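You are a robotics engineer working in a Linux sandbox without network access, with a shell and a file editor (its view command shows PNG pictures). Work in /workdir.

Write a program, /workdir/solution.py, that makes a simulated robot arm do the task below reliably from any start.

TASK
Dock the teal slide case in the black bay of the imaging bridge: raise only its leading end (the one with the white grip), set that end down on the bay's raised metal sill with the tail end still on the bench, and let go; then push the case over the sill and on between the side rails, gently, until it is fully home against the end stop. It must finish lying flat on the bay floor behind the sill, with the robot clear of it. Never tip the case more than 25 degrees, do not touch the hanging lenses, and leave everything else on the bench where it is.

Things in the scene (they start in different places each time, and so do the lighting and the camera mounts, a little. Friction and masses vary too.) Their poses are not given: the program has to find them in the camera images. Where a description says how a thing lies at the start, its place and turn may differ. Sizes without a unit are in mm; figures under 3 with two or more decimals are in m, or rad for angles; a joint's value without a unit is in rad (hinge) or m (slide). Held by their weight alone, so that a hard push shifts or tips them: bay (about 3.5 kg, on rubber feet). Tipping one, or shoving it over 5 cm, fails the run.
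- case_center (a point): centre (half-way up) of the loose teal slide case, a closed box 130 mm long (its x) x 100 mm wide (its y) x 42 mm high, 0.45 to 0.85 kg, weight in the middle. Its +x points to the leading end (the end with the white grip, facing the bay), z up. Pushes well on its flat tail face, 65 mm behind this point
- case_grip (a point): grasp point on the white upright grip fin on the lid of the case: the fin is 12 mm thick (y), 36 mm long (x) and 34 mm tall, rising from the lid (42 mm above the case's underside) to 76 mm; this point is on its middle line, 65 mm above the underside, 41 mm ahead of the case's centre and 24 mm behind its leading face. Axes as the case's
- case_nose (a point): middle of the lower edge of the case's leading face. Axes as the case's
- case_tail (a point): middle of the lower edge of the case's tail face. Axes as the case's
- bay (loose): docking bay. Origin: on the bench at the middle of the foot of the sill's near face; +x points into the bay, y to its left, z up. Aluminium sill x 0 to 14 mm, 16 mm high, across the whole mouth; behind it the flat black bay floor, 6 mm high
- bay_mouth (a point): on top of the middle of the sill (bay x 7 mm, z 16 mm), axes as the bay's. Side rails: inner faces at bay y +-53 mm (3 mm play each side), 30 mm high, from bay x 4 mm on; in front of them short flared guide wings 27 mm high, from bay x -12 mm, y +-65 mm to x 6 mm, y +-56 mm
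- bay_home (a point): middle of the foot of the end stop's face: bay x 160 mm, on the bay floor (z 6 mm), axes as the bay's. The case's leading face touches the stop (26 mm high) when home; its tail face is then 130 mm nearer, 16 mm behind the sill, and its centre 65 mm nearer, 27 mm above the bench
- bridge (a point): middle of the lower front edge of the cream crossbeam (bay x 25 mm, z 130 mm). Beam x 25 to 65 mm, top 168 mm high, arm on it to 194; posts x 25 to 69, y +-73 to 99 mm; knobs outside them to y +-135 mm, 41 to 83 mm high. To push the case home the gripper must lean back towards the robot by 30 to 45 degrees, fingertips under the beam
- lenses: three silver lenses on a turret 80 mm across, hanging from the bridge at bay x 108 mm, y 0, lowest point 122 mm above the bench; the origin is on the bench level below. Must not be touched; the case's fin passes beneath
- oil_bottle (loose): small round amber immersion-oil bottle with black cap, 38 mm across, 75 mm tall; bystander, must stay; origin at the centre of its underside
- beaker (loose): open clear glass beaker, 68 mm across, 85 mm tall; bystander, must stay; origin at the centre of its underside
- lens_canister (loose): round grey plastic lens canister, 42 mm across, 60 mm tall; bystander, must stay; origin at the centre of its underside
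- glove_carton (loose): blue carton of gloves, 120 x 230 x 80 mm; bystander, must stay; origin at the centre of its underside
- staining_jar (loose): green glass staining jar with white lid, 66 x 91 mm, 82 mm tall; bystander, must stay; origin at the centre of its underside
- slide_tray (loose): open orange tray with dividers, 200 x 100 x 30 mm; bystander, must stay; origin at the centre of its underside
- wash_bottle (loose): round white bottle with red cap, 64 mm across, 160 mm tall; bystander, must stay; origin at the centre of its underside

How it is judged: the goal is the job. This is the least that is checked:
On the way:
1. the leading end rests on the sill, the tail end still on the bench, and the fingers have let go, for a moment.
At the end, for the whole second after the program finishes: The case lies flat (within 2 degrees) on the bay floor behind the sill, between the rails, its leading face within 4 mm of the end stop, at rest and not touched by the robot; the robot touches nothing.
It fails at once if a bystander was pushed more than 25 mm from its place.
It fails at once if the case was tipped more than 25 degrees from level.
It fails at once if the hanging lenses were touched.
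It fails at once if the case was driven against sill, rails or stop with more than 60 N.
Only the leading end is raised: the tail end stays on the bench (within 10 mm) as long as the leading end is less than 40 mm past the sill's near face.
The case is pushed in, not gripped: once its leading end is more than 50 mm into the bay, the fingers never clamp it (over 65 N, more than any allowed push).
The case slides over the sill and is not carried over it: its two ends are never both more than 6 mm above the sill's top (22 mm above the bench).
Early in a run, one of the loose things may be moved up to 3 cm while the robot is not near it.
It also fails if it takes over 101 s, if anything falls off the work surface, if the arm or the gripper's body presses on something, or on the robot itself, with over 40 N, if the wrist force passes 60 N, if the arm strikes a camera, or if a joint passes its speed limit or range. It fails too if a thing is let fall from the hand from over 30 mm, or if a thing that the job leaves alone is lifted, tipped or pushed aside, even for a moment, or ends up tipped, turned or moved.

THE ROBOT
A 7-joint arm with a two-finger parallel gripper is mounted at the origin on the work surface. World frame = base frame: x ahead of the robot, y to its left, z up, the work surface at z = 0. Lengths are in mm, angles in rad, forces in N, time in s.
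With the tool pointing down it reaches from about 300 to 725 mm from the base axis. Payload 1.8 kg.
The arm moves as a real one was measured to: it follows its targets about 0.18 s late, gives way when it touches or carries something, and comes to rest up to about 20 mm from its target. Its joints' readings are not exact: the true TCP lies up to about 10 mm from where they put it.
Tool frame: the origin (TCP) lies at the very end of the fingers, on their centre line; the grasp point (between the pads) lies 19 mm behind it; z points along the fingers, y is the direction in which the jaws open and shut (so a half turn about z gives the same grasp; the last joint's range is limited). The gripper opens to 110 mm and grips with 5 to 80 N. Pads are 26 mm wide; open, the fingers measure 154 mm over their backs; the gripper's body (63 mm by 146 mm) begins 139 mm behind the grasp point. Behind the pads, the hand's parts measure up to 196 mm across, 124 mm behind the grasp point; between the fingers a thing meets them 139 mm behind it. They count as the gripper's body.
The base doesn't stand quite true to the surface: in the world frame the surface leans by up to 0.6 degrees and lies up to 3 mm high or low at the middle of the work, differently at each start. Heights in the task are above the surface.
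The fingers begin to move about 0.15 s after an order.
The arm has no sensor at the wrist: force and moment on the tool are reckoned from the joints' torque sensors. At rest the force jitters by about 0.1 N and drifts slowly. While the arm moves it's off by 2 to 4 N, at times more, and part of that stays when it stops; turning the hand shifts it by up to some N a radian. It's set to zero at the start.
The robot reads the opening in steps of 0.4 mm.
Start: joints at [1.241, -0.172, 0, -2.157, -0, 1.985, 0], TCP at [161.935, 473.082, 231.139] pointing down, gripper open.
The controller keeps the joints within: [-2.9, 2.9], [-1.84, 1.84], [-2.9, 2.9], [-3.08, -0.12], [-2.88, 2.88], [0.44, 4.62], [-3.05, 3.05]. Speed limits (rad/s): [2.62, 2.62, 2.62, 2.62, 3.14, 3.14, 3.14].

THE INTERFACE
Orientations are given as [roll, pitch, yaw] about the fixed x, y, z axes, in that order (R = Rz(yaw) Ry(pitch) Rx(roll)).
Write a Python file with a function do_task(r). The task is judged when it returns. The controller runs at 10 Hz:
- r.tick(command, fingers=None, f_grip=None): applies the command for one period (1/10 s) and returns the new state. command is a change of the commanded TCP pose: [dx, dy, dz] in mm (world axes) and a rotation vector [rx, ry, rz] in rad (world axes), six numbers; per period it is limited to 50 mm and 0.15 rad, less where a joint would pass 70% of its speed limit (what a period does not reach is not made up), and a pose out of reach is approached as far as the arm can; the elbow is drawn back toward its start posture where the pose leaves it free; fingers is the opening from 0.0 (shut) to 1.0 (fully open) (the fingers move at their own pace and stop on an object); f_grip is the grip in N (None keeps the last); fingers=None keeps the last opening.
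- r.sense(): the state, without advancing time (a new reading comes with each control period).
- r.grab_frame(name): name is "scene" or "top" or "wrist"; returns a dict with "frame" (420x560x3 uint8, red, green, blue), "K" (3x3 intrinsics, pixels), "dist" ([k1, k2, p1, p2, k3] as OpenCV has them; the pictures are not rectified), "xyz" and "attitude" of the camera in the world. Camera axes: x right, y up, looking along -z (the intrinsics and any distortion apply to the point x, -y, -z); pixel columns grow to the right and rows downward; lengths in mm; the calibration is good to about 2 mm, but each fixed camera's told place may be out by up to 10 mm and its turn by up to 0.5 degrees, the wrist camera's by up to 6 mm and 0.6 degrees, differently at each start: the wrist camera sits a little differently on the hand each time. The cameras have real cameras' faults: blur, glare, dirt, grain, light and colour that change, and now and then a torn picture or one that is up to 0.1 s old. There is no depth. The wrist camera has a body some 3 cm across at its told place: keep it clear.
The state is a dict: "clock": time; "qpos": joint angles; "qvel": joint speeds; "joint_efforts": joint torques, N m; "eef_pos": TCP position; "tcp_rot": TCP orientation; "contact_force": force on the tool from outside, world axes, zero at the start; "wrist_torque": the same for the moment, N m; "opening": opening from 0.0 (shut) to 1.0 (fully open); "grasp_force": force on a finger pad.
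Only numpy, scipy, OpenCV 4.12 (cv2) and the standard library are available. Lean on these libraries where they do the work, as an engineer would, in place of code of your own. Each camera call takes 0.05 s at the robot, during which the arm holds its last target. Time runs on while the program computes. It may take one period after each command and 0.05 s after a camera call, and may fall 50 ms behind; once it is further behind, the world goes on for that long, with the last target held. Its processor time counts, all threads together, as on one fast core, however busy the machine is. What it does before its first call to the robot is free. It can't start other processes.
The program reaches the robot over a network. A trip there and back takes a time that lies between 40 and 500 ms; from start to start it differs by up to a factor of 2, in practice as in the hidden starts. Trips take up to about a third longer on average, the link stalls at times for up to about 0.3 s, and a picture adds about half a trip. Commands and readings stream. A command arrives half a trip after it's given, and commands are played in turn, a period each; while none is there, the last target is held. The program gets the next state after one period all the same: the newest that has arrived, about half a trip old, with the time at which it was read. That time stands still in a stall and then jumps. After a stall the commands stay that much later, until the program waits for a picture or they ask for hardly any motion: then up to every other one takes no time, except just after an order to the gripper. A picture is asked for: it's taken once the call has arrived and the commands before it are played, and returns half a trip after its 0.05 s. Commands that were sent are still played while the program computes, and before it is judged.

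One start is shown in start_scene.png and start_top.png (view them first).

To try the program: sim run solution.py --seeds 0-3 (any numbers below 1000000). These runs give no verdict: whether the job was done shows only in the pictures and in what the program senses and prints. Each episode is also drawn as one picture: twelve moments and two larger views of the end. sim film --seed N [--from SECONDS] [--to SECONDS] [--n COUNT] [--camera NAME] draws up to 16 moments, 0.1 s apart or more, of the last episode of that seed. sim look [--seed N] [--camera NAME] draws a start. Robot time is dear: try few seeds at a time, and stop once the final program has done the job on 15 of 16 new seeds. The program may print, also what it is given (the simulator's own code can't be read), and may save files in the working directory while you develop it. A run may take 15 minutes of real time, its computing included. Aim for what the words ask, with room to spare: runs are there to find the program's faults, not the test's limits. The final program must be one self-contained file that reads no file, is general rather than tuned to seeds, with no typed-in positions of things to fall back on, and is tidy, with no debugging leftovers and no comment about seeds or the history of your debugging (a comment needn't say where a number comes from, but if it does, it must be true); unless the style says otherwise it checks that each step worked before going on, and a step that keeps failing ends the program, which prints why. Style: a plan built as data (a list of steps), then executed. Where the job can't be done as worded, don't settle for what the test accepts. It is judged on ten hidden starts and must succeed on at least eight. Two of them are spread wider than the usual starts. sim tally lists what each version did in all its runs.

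View /workdir/start_scene.png

View /workdir/start_top.png

```bash
cd /workdir; ls -la; sim --help; sim run --help; sim look --help; sim film --help; nproc; python3 -c "import cv2,scipy,numpy;print(cv2.__version__,scipy.__version__,numpy.__version__)"
```

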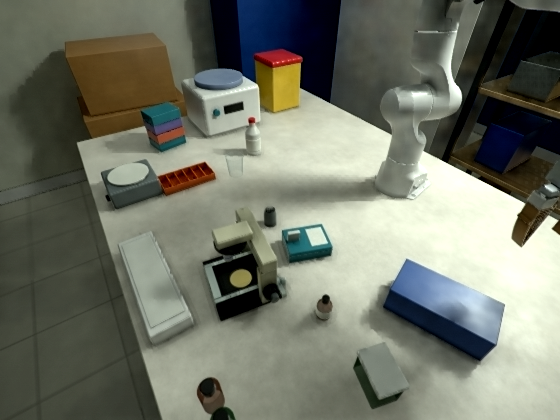

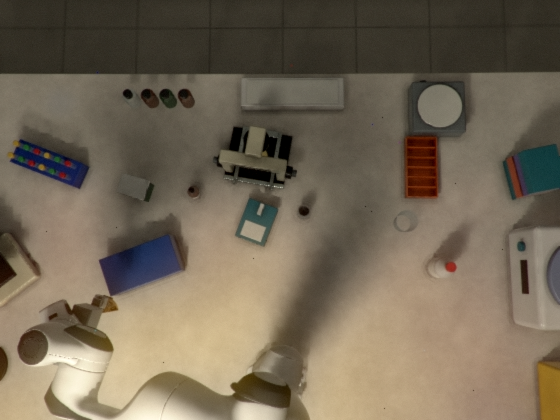

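```text
total 592
drwxr-xr-x  3 agent agent   4096 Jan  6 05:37 .
drwxr-xr-x 23 root  root    4096 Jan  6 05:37 ..
drwxr-xr-x  2 agent agent   4096 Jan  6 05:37 pics
-rw-r--r--  1 agent agent 285801 Jan  1  1970 start_scene.png
-rw-r--r--  1 agent agent 305875 Jan  1  1970 start_top.png
usage: sim [-h] {run,look,film,tally} ...

positional arguments:
  {run,look,film,tally}

options:
  -h, --help            show this help message and exit
usage: sim run [-h] [--seeds SEEDS] [--film] program

positional arguments:
  program

options:
  -h, --help     show this help message and exit
  --seeds SEEDS
  --film
usage: sim look [-h] [--seed SEED] [--camera CAMERA]

options:
  -h, --help       show this help message and exit
  --seed SEED
  --camera CAMERA
usage: sim film [-h] [--seed SEED] [--from START] [--to STOP] [--n N]
                [--camera CAMERA]

options:
  -h, --help       show this help message and exit
  --seed SEED
  --from START
  --to STOP
  --n N
  --camera CAMERA
4
4.12.0 1.16.1 2.3.5
```

```bash
cd /workdir; mkdir -p dev; cat > dev/p0.py <<'E'
import numpy as np, cv2, pickle, time
def do_task(r):
    s=r.sense(); print(s)
    out={}
    for n in ("scene","top","wrist"):
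        f=r.grab_frame(n); out[n]=f
        print(n,{k:v for k,v in f.items() if k!="frame"}, r.sense()["clock"])
    out['s']=s
    pickle.dump(out,open("dev/p0_%d.pkl"%int(abs(out['top']['xyz'][0])*1000),"wb"))
E
sim run dev/p0.py --seeds 0-1; ls dev pics; sim look --seed 2 --camera top;  sim look --seed 3 --camera wrist; ls pics
```

```text
seed 0: ran (2.67 s)
  peaks (forces smoothed over 0.04 s; joint_speed as a share of its limit): {'wrist_N': 0.04, 'joint_speed': 0.0}
  printed:
    {'clock': 0.0, 'qpos': array([ 1.24099905e+00, -1.68766364e-01,  2.42440018e-06, -2.15617269e+00,
            2.74092787e-07,  1.98541487e+00,  2.05114570e-06]), 'qvel': array([-0.00175537, -0.00026524, -0.00111634,  0.00026718,  0.00083096,
            0.00247522,  0.00038914]), 'joint_efforts': array([ -0.06489313, -27.51930685,  -0.21847382,  25.22108966,
             0.73831351,   2.6403481 ,  -0.04693452]), 'eef_pos': array([161.95565429, 473.14556163, 229.94611923]), 'tcp_rot': array([3.14159249e+00, 1.99146278e-03, 1.24099928e+00]), 'contact_force': array([0., 0., 0.]), 'wrist_torque': array([-0.00350954, -0.0022701 , -0.00527891]), 'grasp_force': 0.0, 'opening': 1.0002533936651583}
    scene {'K': array([[305.08333333,   0.        , 279.79166667],
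           [  0.        , 305.08333333, 209.79166667],
           [  0.        ,   0.        ,   1.        ]]), 'dist': array([0., 0., 0., 0., 0.]), 'xyz': array([867.29992257, 525.28517724, 752.07077549]), 'attitude': array([ 0.78863002, -0.01410966,  2.57269914])} 0.325
    top {'K': array([[535.85      ,   0.        , 279.5       ],
           [  0.        , 535.85      , 207.28333333],
           [  0.        ,   0.        ,   1.        ]]), 'dist': array([0.0297, 0.    , 0.    , 0.    , 0.    ]), 'xyz': array([ 305.1397962 ,  -46.95170049, 1737.02562578]), 'attitude': array([ 0.13199738,  0.00513229, -1.58097076])} 0.775
    wrist {'K': array([[373.28666667,   0.        , 279.5       ],
           [  0.        , 373.065     , 209.5       ],
           [  0.        ,   0.        ,   1.        ]]), 'dist': array([-0.05839,  0.055  ,  0.     ,  0.     ,  0.     ]), 'xyz': array([184.24734393, 551.37789087, 451.42474103]), 'attitude': array([-2.50949690e-01,  2.79088671e-04, -3.29444015e-01])} 1.2333
seed 1: ran (3.22 s)
  peaks (forces smoothed over 0.04 s; joint_speed as a share of its limit): {'wrist_N': 0.05, 'joint_speed': 0.0}
  printed:
    {'clock': 0.0, 'qpos': array([ 1.24100044e+00, -1.68746811e-01,  4.54577789e-07, -2.15617177e+00,
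            6.85242736e-07,  1.98542859e+00, -6.00949471e-07]), 'qvel': array([-1.41119531e-03,  4.05010791e-05,  1.93775120e-03,  1.32124268e-03,
            9.99527592e-04,  1.38349752e-03,  8.07073369e-04]), 'joint_efforts': array([ -0.22283864, -27.26276046,  -0.39985999,  25.29138228,
             0.74200256,   2.67116583,  -0.0473966 ]), 'eef_pos': array([161.95679803, 473.14851023, 229.93797314]), 'tcp_rot': array([-3.14159210e+00,  1.99637547e-03,  1.24100121e+00]), 'contact_force': array([0., 0., 0.]), 'wrist_torque': array([ 0.00520928, -0.01191858,  0.00352623]), 'grasp_force': 0.0, 'opening': 1.0002533936651583}
    scene {'K': array([[305.08333333,   0.        , 279.79166667],
           [  0.        , 305.08333333, 209.79166667],
           [  0.        ,   0.        ,   1.        ]]), 'dist': array([0., 0., 0., 0., 0.]), 'xyz': array([877.50106357, 509.60098261, 700.7356189 ]), 'attitude': array([ 0.80406487, -0.0125589 ,  2.54525313])} 0.4583
    top {'K': array([[535.85      ,   0.        , 279.5       ],
           [  0.        , 535.85      , 207.28333333],
           [  0.        ,   0.        ,   1.        ]]), 'dist': array([0.0297, 0.    , 0.    , 0.    , 0.    ]), 'xyz': array([ 296.90718159,  -24.24000001, 1753.99321886]), 'attitude': array([ 0.13019533,  0.00678542, -1.59072855])} 1.0917
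    wrist {'K': array([[373.28666667,   0.        , 279.5       ],
           [  0.        , 373.065     , 209.5       ],
           [  0.        ,   0.        ,   1.        ]]), 'dist': array([-0.05839,  0.055  ,  0.     ,  0.     ,  0.     ]), 'xyz': array([184.25052129, 551.3806622 , 451.41949535]), 'attitude': array([-2.50955872e-01,  2.78978274e-04, -3.29444003e-01])} 1.7167
2 run
dev:
p0.py
p0_296907.pkl
p0_305139.pkl

pics:
picture: /workdir/pics/look_1.png
picture: /workdir/pics/look_2.png
look_1.png
look_2.png
```

```bash
cd /workdir; for s in 4 5 6 7 8 9 10 11; do sim look --seed $s --camera top; done; python3 -c "
import cv2,numpy as np
ims=[cv2.imread('pics/look_%d.png'%i) for i in [1,3,4,5,6,7,8,9,10]]
print(ims[0].shape)
cv2.imwrite('dev/m.png',np.vstack([np.hstack(ims[i:i+3]) for i in (0,3,6)]))"; sim tally
```

View /workdir/dev/m.png

View /workdir/pics/look_2.png

```text
picture: /workdir/pics/look_3.png
picture: /workdir/pics/look_4.png
picture: /workdir/pics/look_5.png
picture: /workdir/pics/look_6.png
picture: /workdir/pics/look_7.png
picture: /workdir/pics/look_8.png
picture: /workdir/pics/look_9.png
picture: /workdir/pics/look_10.png
(420, 560, 3)
version 1, dev/p0.py: 2 runs, on seeds 0-1; peak wrist force 0 N, highest fall 0 mm, largest shift of a thing to be left alone 0 mm
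The program as it stands hasn't run.
```

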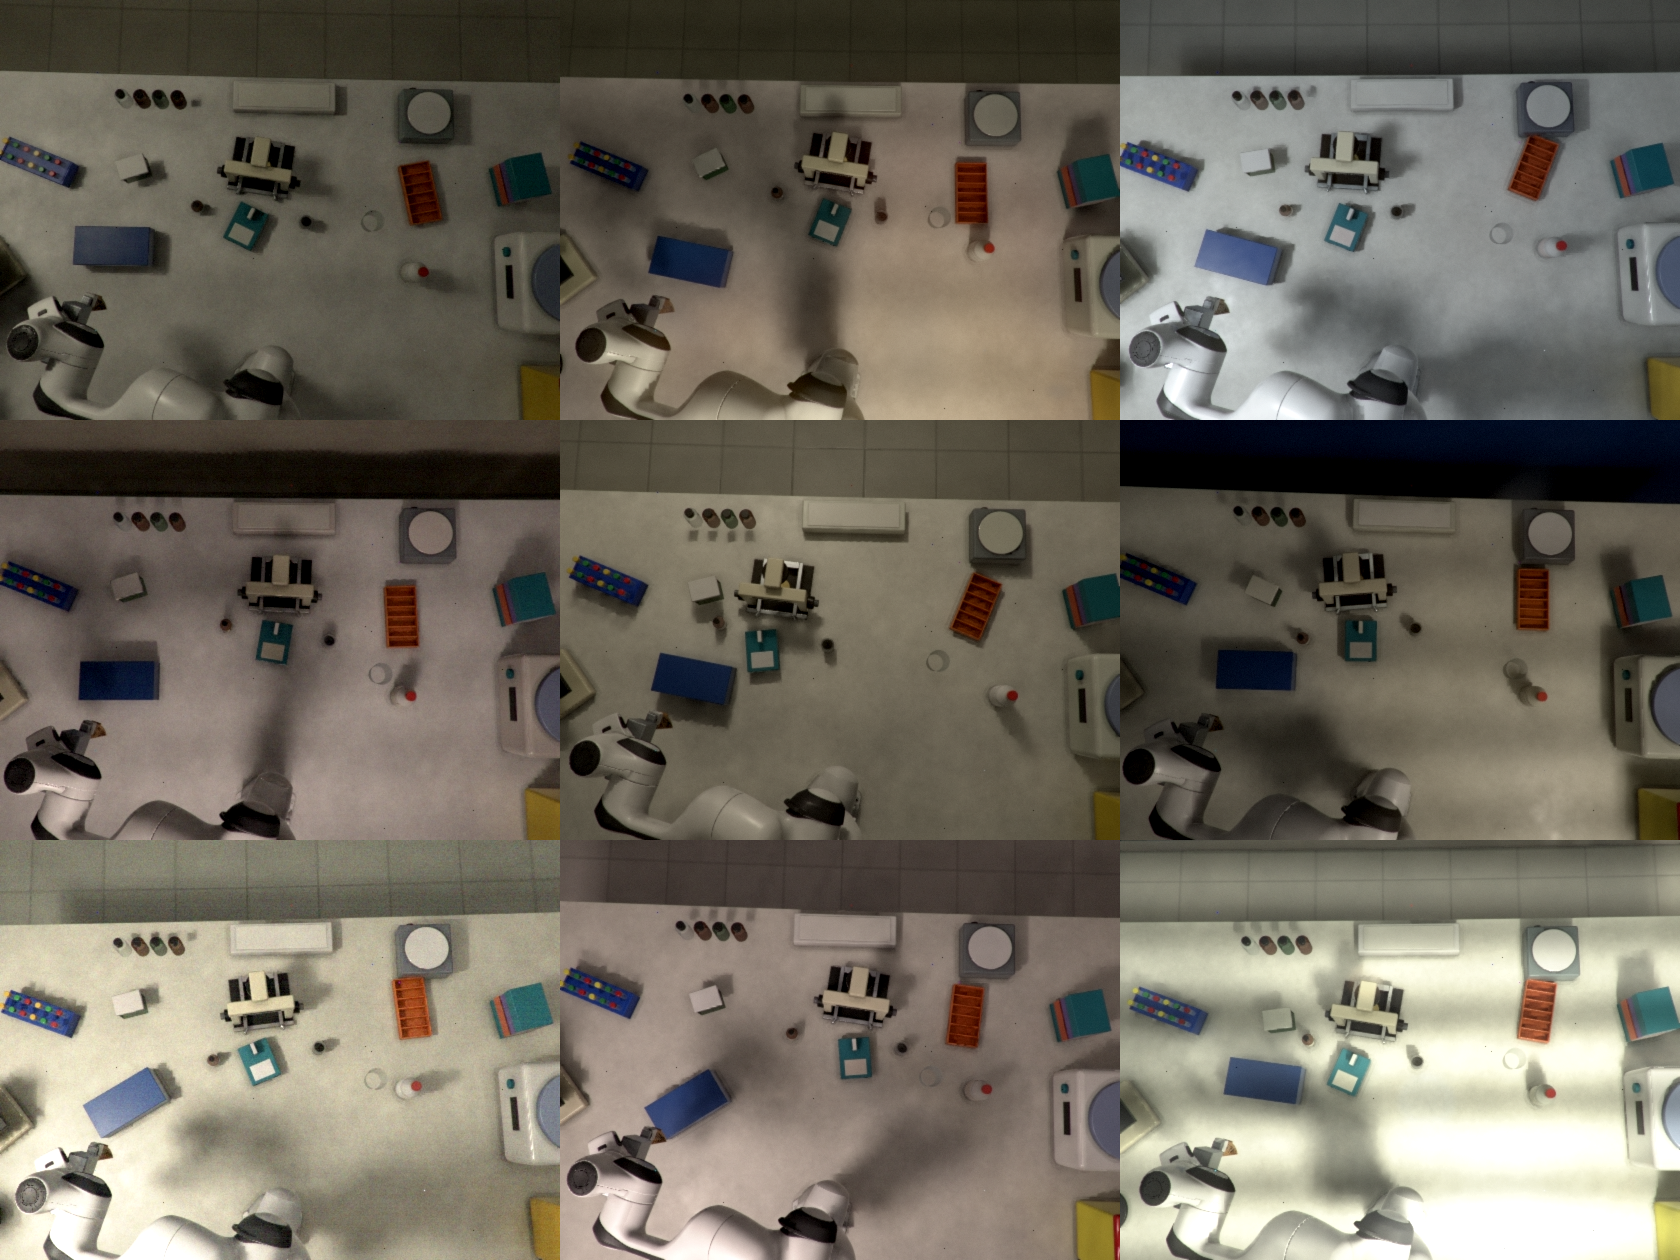

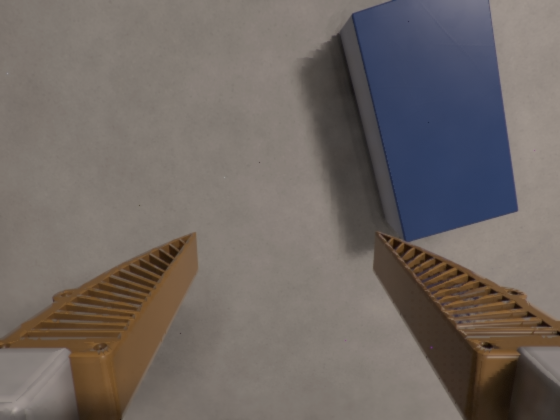

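```bash
cd /workdir; cat > dev/p1.py <<'E'
import numpy as np, cv2, pickle, time
from scipy.spatial.transform import Rotation as Ro
def tool(yaw,lean): return Ro.from_euler('z',yaw)*Ro.from_euler('y',-lean)*Ro.from_euler('x',np.pi)
def do_task(r):
    s=r.sense(); log=[]; pics=[]
    cp=s['eef_pos'].copy(); cr=Ro.from_euler('xyz',s['tcp_rot'])
    def pic(n):
        f=r.grab_frame(n); f['name']=n; f['s']=r.sense(); pics.append(f); return f
    def go(p,R,T,wait=10,fingers=None):
        nonlocal cp,cr
        n=int(T*10); u=np.linspace(0,1,n+1); u=np.diff(u*u*(3-2*u))
        d=np.array(p)-cp; w=(R*cr.inv()).as_rotvec()
        for k in list(u)+[0]*wait:
            s=r.tick(np.r_[d*k,w*k],fingers); cp=cp+d*k; cr=Ro.from_rotvec(w*k)*cr
            log.append((cp.copy(),cr.as_rotvec(),s))
        print(np.round(cp),np.round(s['eef_pos']-cp,1),np.round(np.degrees((Ro.from_euler('xyz',s['tcp_rot'])*cr.inv()).as_rotvec()),2),np.round(s['qpos'],2),np.round(s['contact_force'],1))
    f=pic('top'); pic('scene'); pic('wrist')
    hsv=cv2.cvtColor(cv2.GaussianBlur(f['frame'],(0,0),1),cv2.COLOR_RGB2HSV)
    m=cv2.inRange(hsv,(75,100,20),(100,255,255))
    best=None
    for c in cv2.findContours(m,0,1)[0]:
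        if cv2.contourArea(cv2.convexHull(c))<500: continue
        uv=cv2.minAreaRect(c)[0]
        x=cv2.undistortPoints(np.array([[uv]]),f['K'],f['dist'])[0,0]
        d=Ro.from_euler('xyz',f['attitude']).apply([x[0],-x[1],-1]); p=f['xyz']+d*(42-f['xyz'][2])/d[2]
        if best is None or abs(p[1])<abs(best[1]): best=p
    print('case',best); x,y=best[:2]
    go([x-60,y+250,260],tool(0.6,0),2,0)
    go([x+40,y,220],tool(0,0),2); pic('wrist')
    go([x+20,y,160],tool(0,0.25),1.5); pic('wrist')
    go([x+20,y,110],tool(0,0.25),1); pic('wrist')
    go([x+20,y,110],tool(0,0.0),1); pic('wrist')
    go([x+25,y,110],tool(0,0.0),.5)
    go([x+25,y+5,110],tool(0,0.0),.5)
    go([x+25,y+5,115],tool(0,0.0),.5)
    go([x+25,y-35,115],tool(0,0.0),3); pic('wrist')
    go([x-25,y-35,115],tool(0,0.0),3,fingers=0.4); pic('wrist')
    go([x+20,y,110],tool(0,0.55),2,fingers=0.1); pic('wrist'); pic('scene')
    pickle.dump((log,pics),open("dev/p1_%d.pkl"%int(abs(f['xyz'][0])*1000),"wb"))
E
sim run dev/p1.py --seeds 0-2; ls dev pics; python3 -c "
import cv2,numpy as np,pickle,glob
for j,fn in enumerate(sorted(glob.glob('dev/p1_*.pkl'))):
  log,pics=pickle.load(open(fn,'rb'))
  ims=[p['frame'][...,::-1] for p in pics[2:]]
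  cv2.imwrite('dev/m%d.png'%j,np.vstack([np.hstack(ims[i:i+3]) for i in (0,3,6)]))"
```

View /workdir/dev/m0.png

```text
seed 0: ran (33.53 s)
  peaks (forces smoothed over 0.04 s; joint_speed as a share of its limit): {'wrist_N': 5.21, 'joint_speed': 0.49}
  printed:
    case [ 641.76993291 -845.19606776   42.        ]
    [ 582. -595.  260.] [-182.2  438.5  -11.8] [ 2.8  -1.77  5.04] [ 0.46 -0.58 -0.75 -2.33 -0.34  1.88 -0.78] [ 2.  -0.5 -0.3]
    [ 682. -845.  220.] [-122.8  303.   -15.7] [-0.4  -0.88  1.88] [-0.71  0.99 -0.19 -0.52  0.17  1.51 -0.84] [ 3.7 -3.1 -0.7]
    [ 662. -845.  160.] [-123.6  299.5  -18.2] [-0.16  0.4   0.03] [-0.87  0.57  0.01 -1.44  0.21  2.16 -0.97] [ 2.3 -4.5  0.9]
    [ 662. -845.  110.] [-125.6  305.6  -13.9] [ 0.3  -0.06 -0.19] [-0.9   0.6   0.05 -1.52  0.21  2.26 -0.98] [ 2.1 -3.6  0.1]
    [ 662. -845.  110.] [-121.7  305.5  -15.2] [-0.18 -2.08  1.7 ] [-0.8   0.76  0.01 -1.18  0.02  1.97 -0.83] [ 2.7 -2.7 -0.1]
    [ 667. -845.  110.] [-122.4  304.9  -15.1] [-0.21 -2.02  1.71] [-0.8   0.78  0.01 -1.15  0.02  1.96 -0.83] [ 2.9 -3.2 -0.7]
    [ 667. -840.  110.] [-120.   302.3  -15.1] [-0.24 -1.98  1.7 ] [-0.79  0.78  0.01 -1.15  0.02  1.96 -0.82] [ 3.  -4.2 -0.7]
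    [ 667. -840.  115.] [-119.7  302.   -19.6] [-0.28 -2.02  1.7 ] [-0.79  0.78  0.01 -1.15  0.02  1.96 -0.82] [ 3.  -4.  -0.3]
    [ 667. -880.  115.] [-119.8  306.   -15.1] [-0.42 -1.65  0.14] [-0.82  0.94  0.   -0.86  0.02  1.83 -0.82] [ 3.1 -2.5 -0.4]
    [ 617. -880.  115.] [-118.7  304.2  -17.8] [ 0.45 -0.72 -0.18] [-0.86  0.79  0.   -1.12  0.01  1.91 -0.87] [ 3.6 -4.2 -0.9]
    [ 662. -845.  110.] [-122.2  300.2  -19.6] [ 0.28 -0.04  0.28] [-1.16  0.54  0.28 -1.76  0.55  2.54 -1.37] [ 3.1 -3.8  2.7]
seed 1: ran (35.38 s)
  peaks (forces smoothed over 0.04 s; joint_speed as a share of its limit): {'wrist_N': 0.79, 'joint_speed': 0.21}
  printed:
    case [463.71985975  82.25999158  42.        ]
    [404. 332. 260.] [-51.8  31.4 -10.3] [ 1.42 -0.24  8.94] [ 0.98 -0.19 -0.18 -2.13 -0.02  1.96  0.06] [-0.9  1.  -0.7]
    [504.  82. 220.] [-5.5 -1.5  1.2] [-0.12  0.81  1.18] [ 0.42 -0.14 -0.25 -2.14 -0.04  1.99  0.17] [-3.1  1.2  0.1]
    [484.  82. 160.] [-0.7  1.3 -3.8] [0.02 1.51 0.79] [ 0.26 -0.32 -0.08 -2.58 -0.1   2.48  0.25] [-3.8  1.   0.2]
    [484.  82. 110.] [-4.1 -0.6 -0.4] [-0.18  1.07  0.91] [ 0.22 -0.24 -0.03 -2.65 -0.1   2.64  0.25] [-3.4 -0.   0.6]
    [484.  82. 110.] [ 0.4 -0.8 -3.4] [-0.64 -1.24 -0.46] [ 0.2  -0.07 -0.03 -2.39 -0.02  2.34  0.2 ] [-3.8  0.9  0.5]
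    [489.  82. 110.] [ 0.1 -2.3 -2.6] [-0.62 -1.29 -0.53] [ 0.2  -0.06 -0.03 -2.38 -0.02  2.34  0.19] [-4.5  0.8  0.5]
    [489.  87. 110.] [ 0.2 -2.9 -2.4] [-0.54 -1.29 -0.14] [ 0.2  -0.06 -0.02 -2.38 -0.02  2.34  0.19] [-3.9 -0.6  0.6]
    [489.  87. 115.] [ 1.5 -2.6 -4.1] [-0.57 -1.17 -0.14] [ 0.2  -0.06 -0.02 -2.37 -0.02  2.32  0.19] [-4.1 -0.8 -0.5]
    [489.  47. 115.] [ 5.3  0.  -4.4] [-0.65 -0.92 -0.52] [ 0.13 -0.06 -0.03 -2.37 -0.02  2.32  0.12] [-2.8  1.5  0. ]
    [439.  47. 115.] [ 7.  -1.7 -4.4] [-0.64 -0.07 -0.09] [ 0.13 -0.19 -0.02 -2.5  -0.02  2.32  0.12] [-1.6 -0.1 -0.5]
    [484.  82. 110.] [-0.9  0.4 -4.9] [-0.24  1.37  0.5 ] [-0.12 -0.33  0.32 -2.94 -0.23  3.14  0.42] [-4.9  0.9 -0.6]
seed 2: ran (35.69 s)
  peaks (forces smoothed over 0.04 s; joint_speed as a share of its limit): {'wrist_N': 0.93, 'joint_speed': 0.21}
  printed:
    case [474.57746443  69.35436212  42.        ]
    [415. 319. 260.] [-55.6  35.2 -10.9] [ 1.4  -0.25  9.22] [ 0.97 -0.19 -0.19 -2.13 -0.02  1.96  0.03] [-0.8 -0.6  0.6]
    [515.  69. 220.] [-6.7 -1.7  0. ] [-0.15  0.79  1.21] [ 0.4  -0.12 -0.26 -2.12 -0.03  1.99  0.14] [-0.7 -1.4 -0.7]
    [495.  69. 160.] [-0.5  1.3 -4. ] [0.07 1.5  0.8 ] [ 0.24 -0.29 -0.09 -2.56 -0.09  2.49  0.21] [-1.6 -1.5  0. ]
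    [495.  69. 110.] [-4.  -0.8 -0.4] [-0.22  1.05  0.91] [ 0.19 -0.22 -0.04 -2.63 -0.09  2.64  0.21] [-0.8 -1.4 -0.2]
    [495.  69. 110.] [ 0.5 -1.5 -3.3] [-0.67 -1.22 -0.5 ] [ 0.18 -0.05 -0.03 -2.37 -0.02  2.33  0.17] [-1.9 -0.5  0.1]
    [500.  69. 110.] [ 0.1 -2.7 -2.6] [-0.66 -1.27 -0.55] [ 0.17 -0.04 -0.03 -2.35 -0.02  2.33  0.16] [-2.1 -1.3 -0.6]
    [500.  74. 110.] [ 0.1 -3.  -2.4] [-0.59 -1.27 -0.14] [ 0.17 -0.04 -0.02 -2.35 -0.02  2.33  0.16] [-1.5 -0.7  0.3]
    [500.  74. 115.] [ 1.4 -2.7 -4.1] [-0.61 -1.15 -0.14] [ 0.17 -0.04 -0.02 -2.34 -0.02  2.32  0.16] [-1.5 -0.7 -1.3]
    [500.  34. 115.] [ 4.4 -0.3 -4.3] [-0.69 -0.95 -0.52] [ 0.1  -0.04 -0.02 -2.34 -0.02  2.32  0.1 ] [-1.3 -0.6  1.4]
    [450.  34. 115.] [ 6.5 -1.8 -4.5] [-0.66  0.05 -0.25] [ 0.1  -0.16 -0.02 -2.47 -0.02  2.31  0.1 ] [ 0.7 -1.8  0.4]
    [495.  69. 110.] [-0.9 -0.1 -4.5] [-0.27  1.3   0.49] [-0.13 -0.3   0.28 -2.91 -0.21  3.15  0.36] [-2.5 -1.5 -0.2]
seed 0 drawn, picture: /workdir/pics/film_5_0.png
seed 1 drawn, picture: /workdir/pics/film_5_1.png
seed 2 drawn, picture: /workdir/pics/film_5_2.png
3 run
dev:
m.png
p0.py
p0_296907.pkl
p0_305139.pkl
p1.py
p1_294221.pkl
p1_296907.pkl
p1_305139.pkl

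pics:
film_5_0.png
film_5_1.png
film_5_2.png
look_1.png
look_10.png
look_2.png
look_3.png
look_4.png
look_5.png
look_6.png
look_7.png
look_8.png
look_9.png
```

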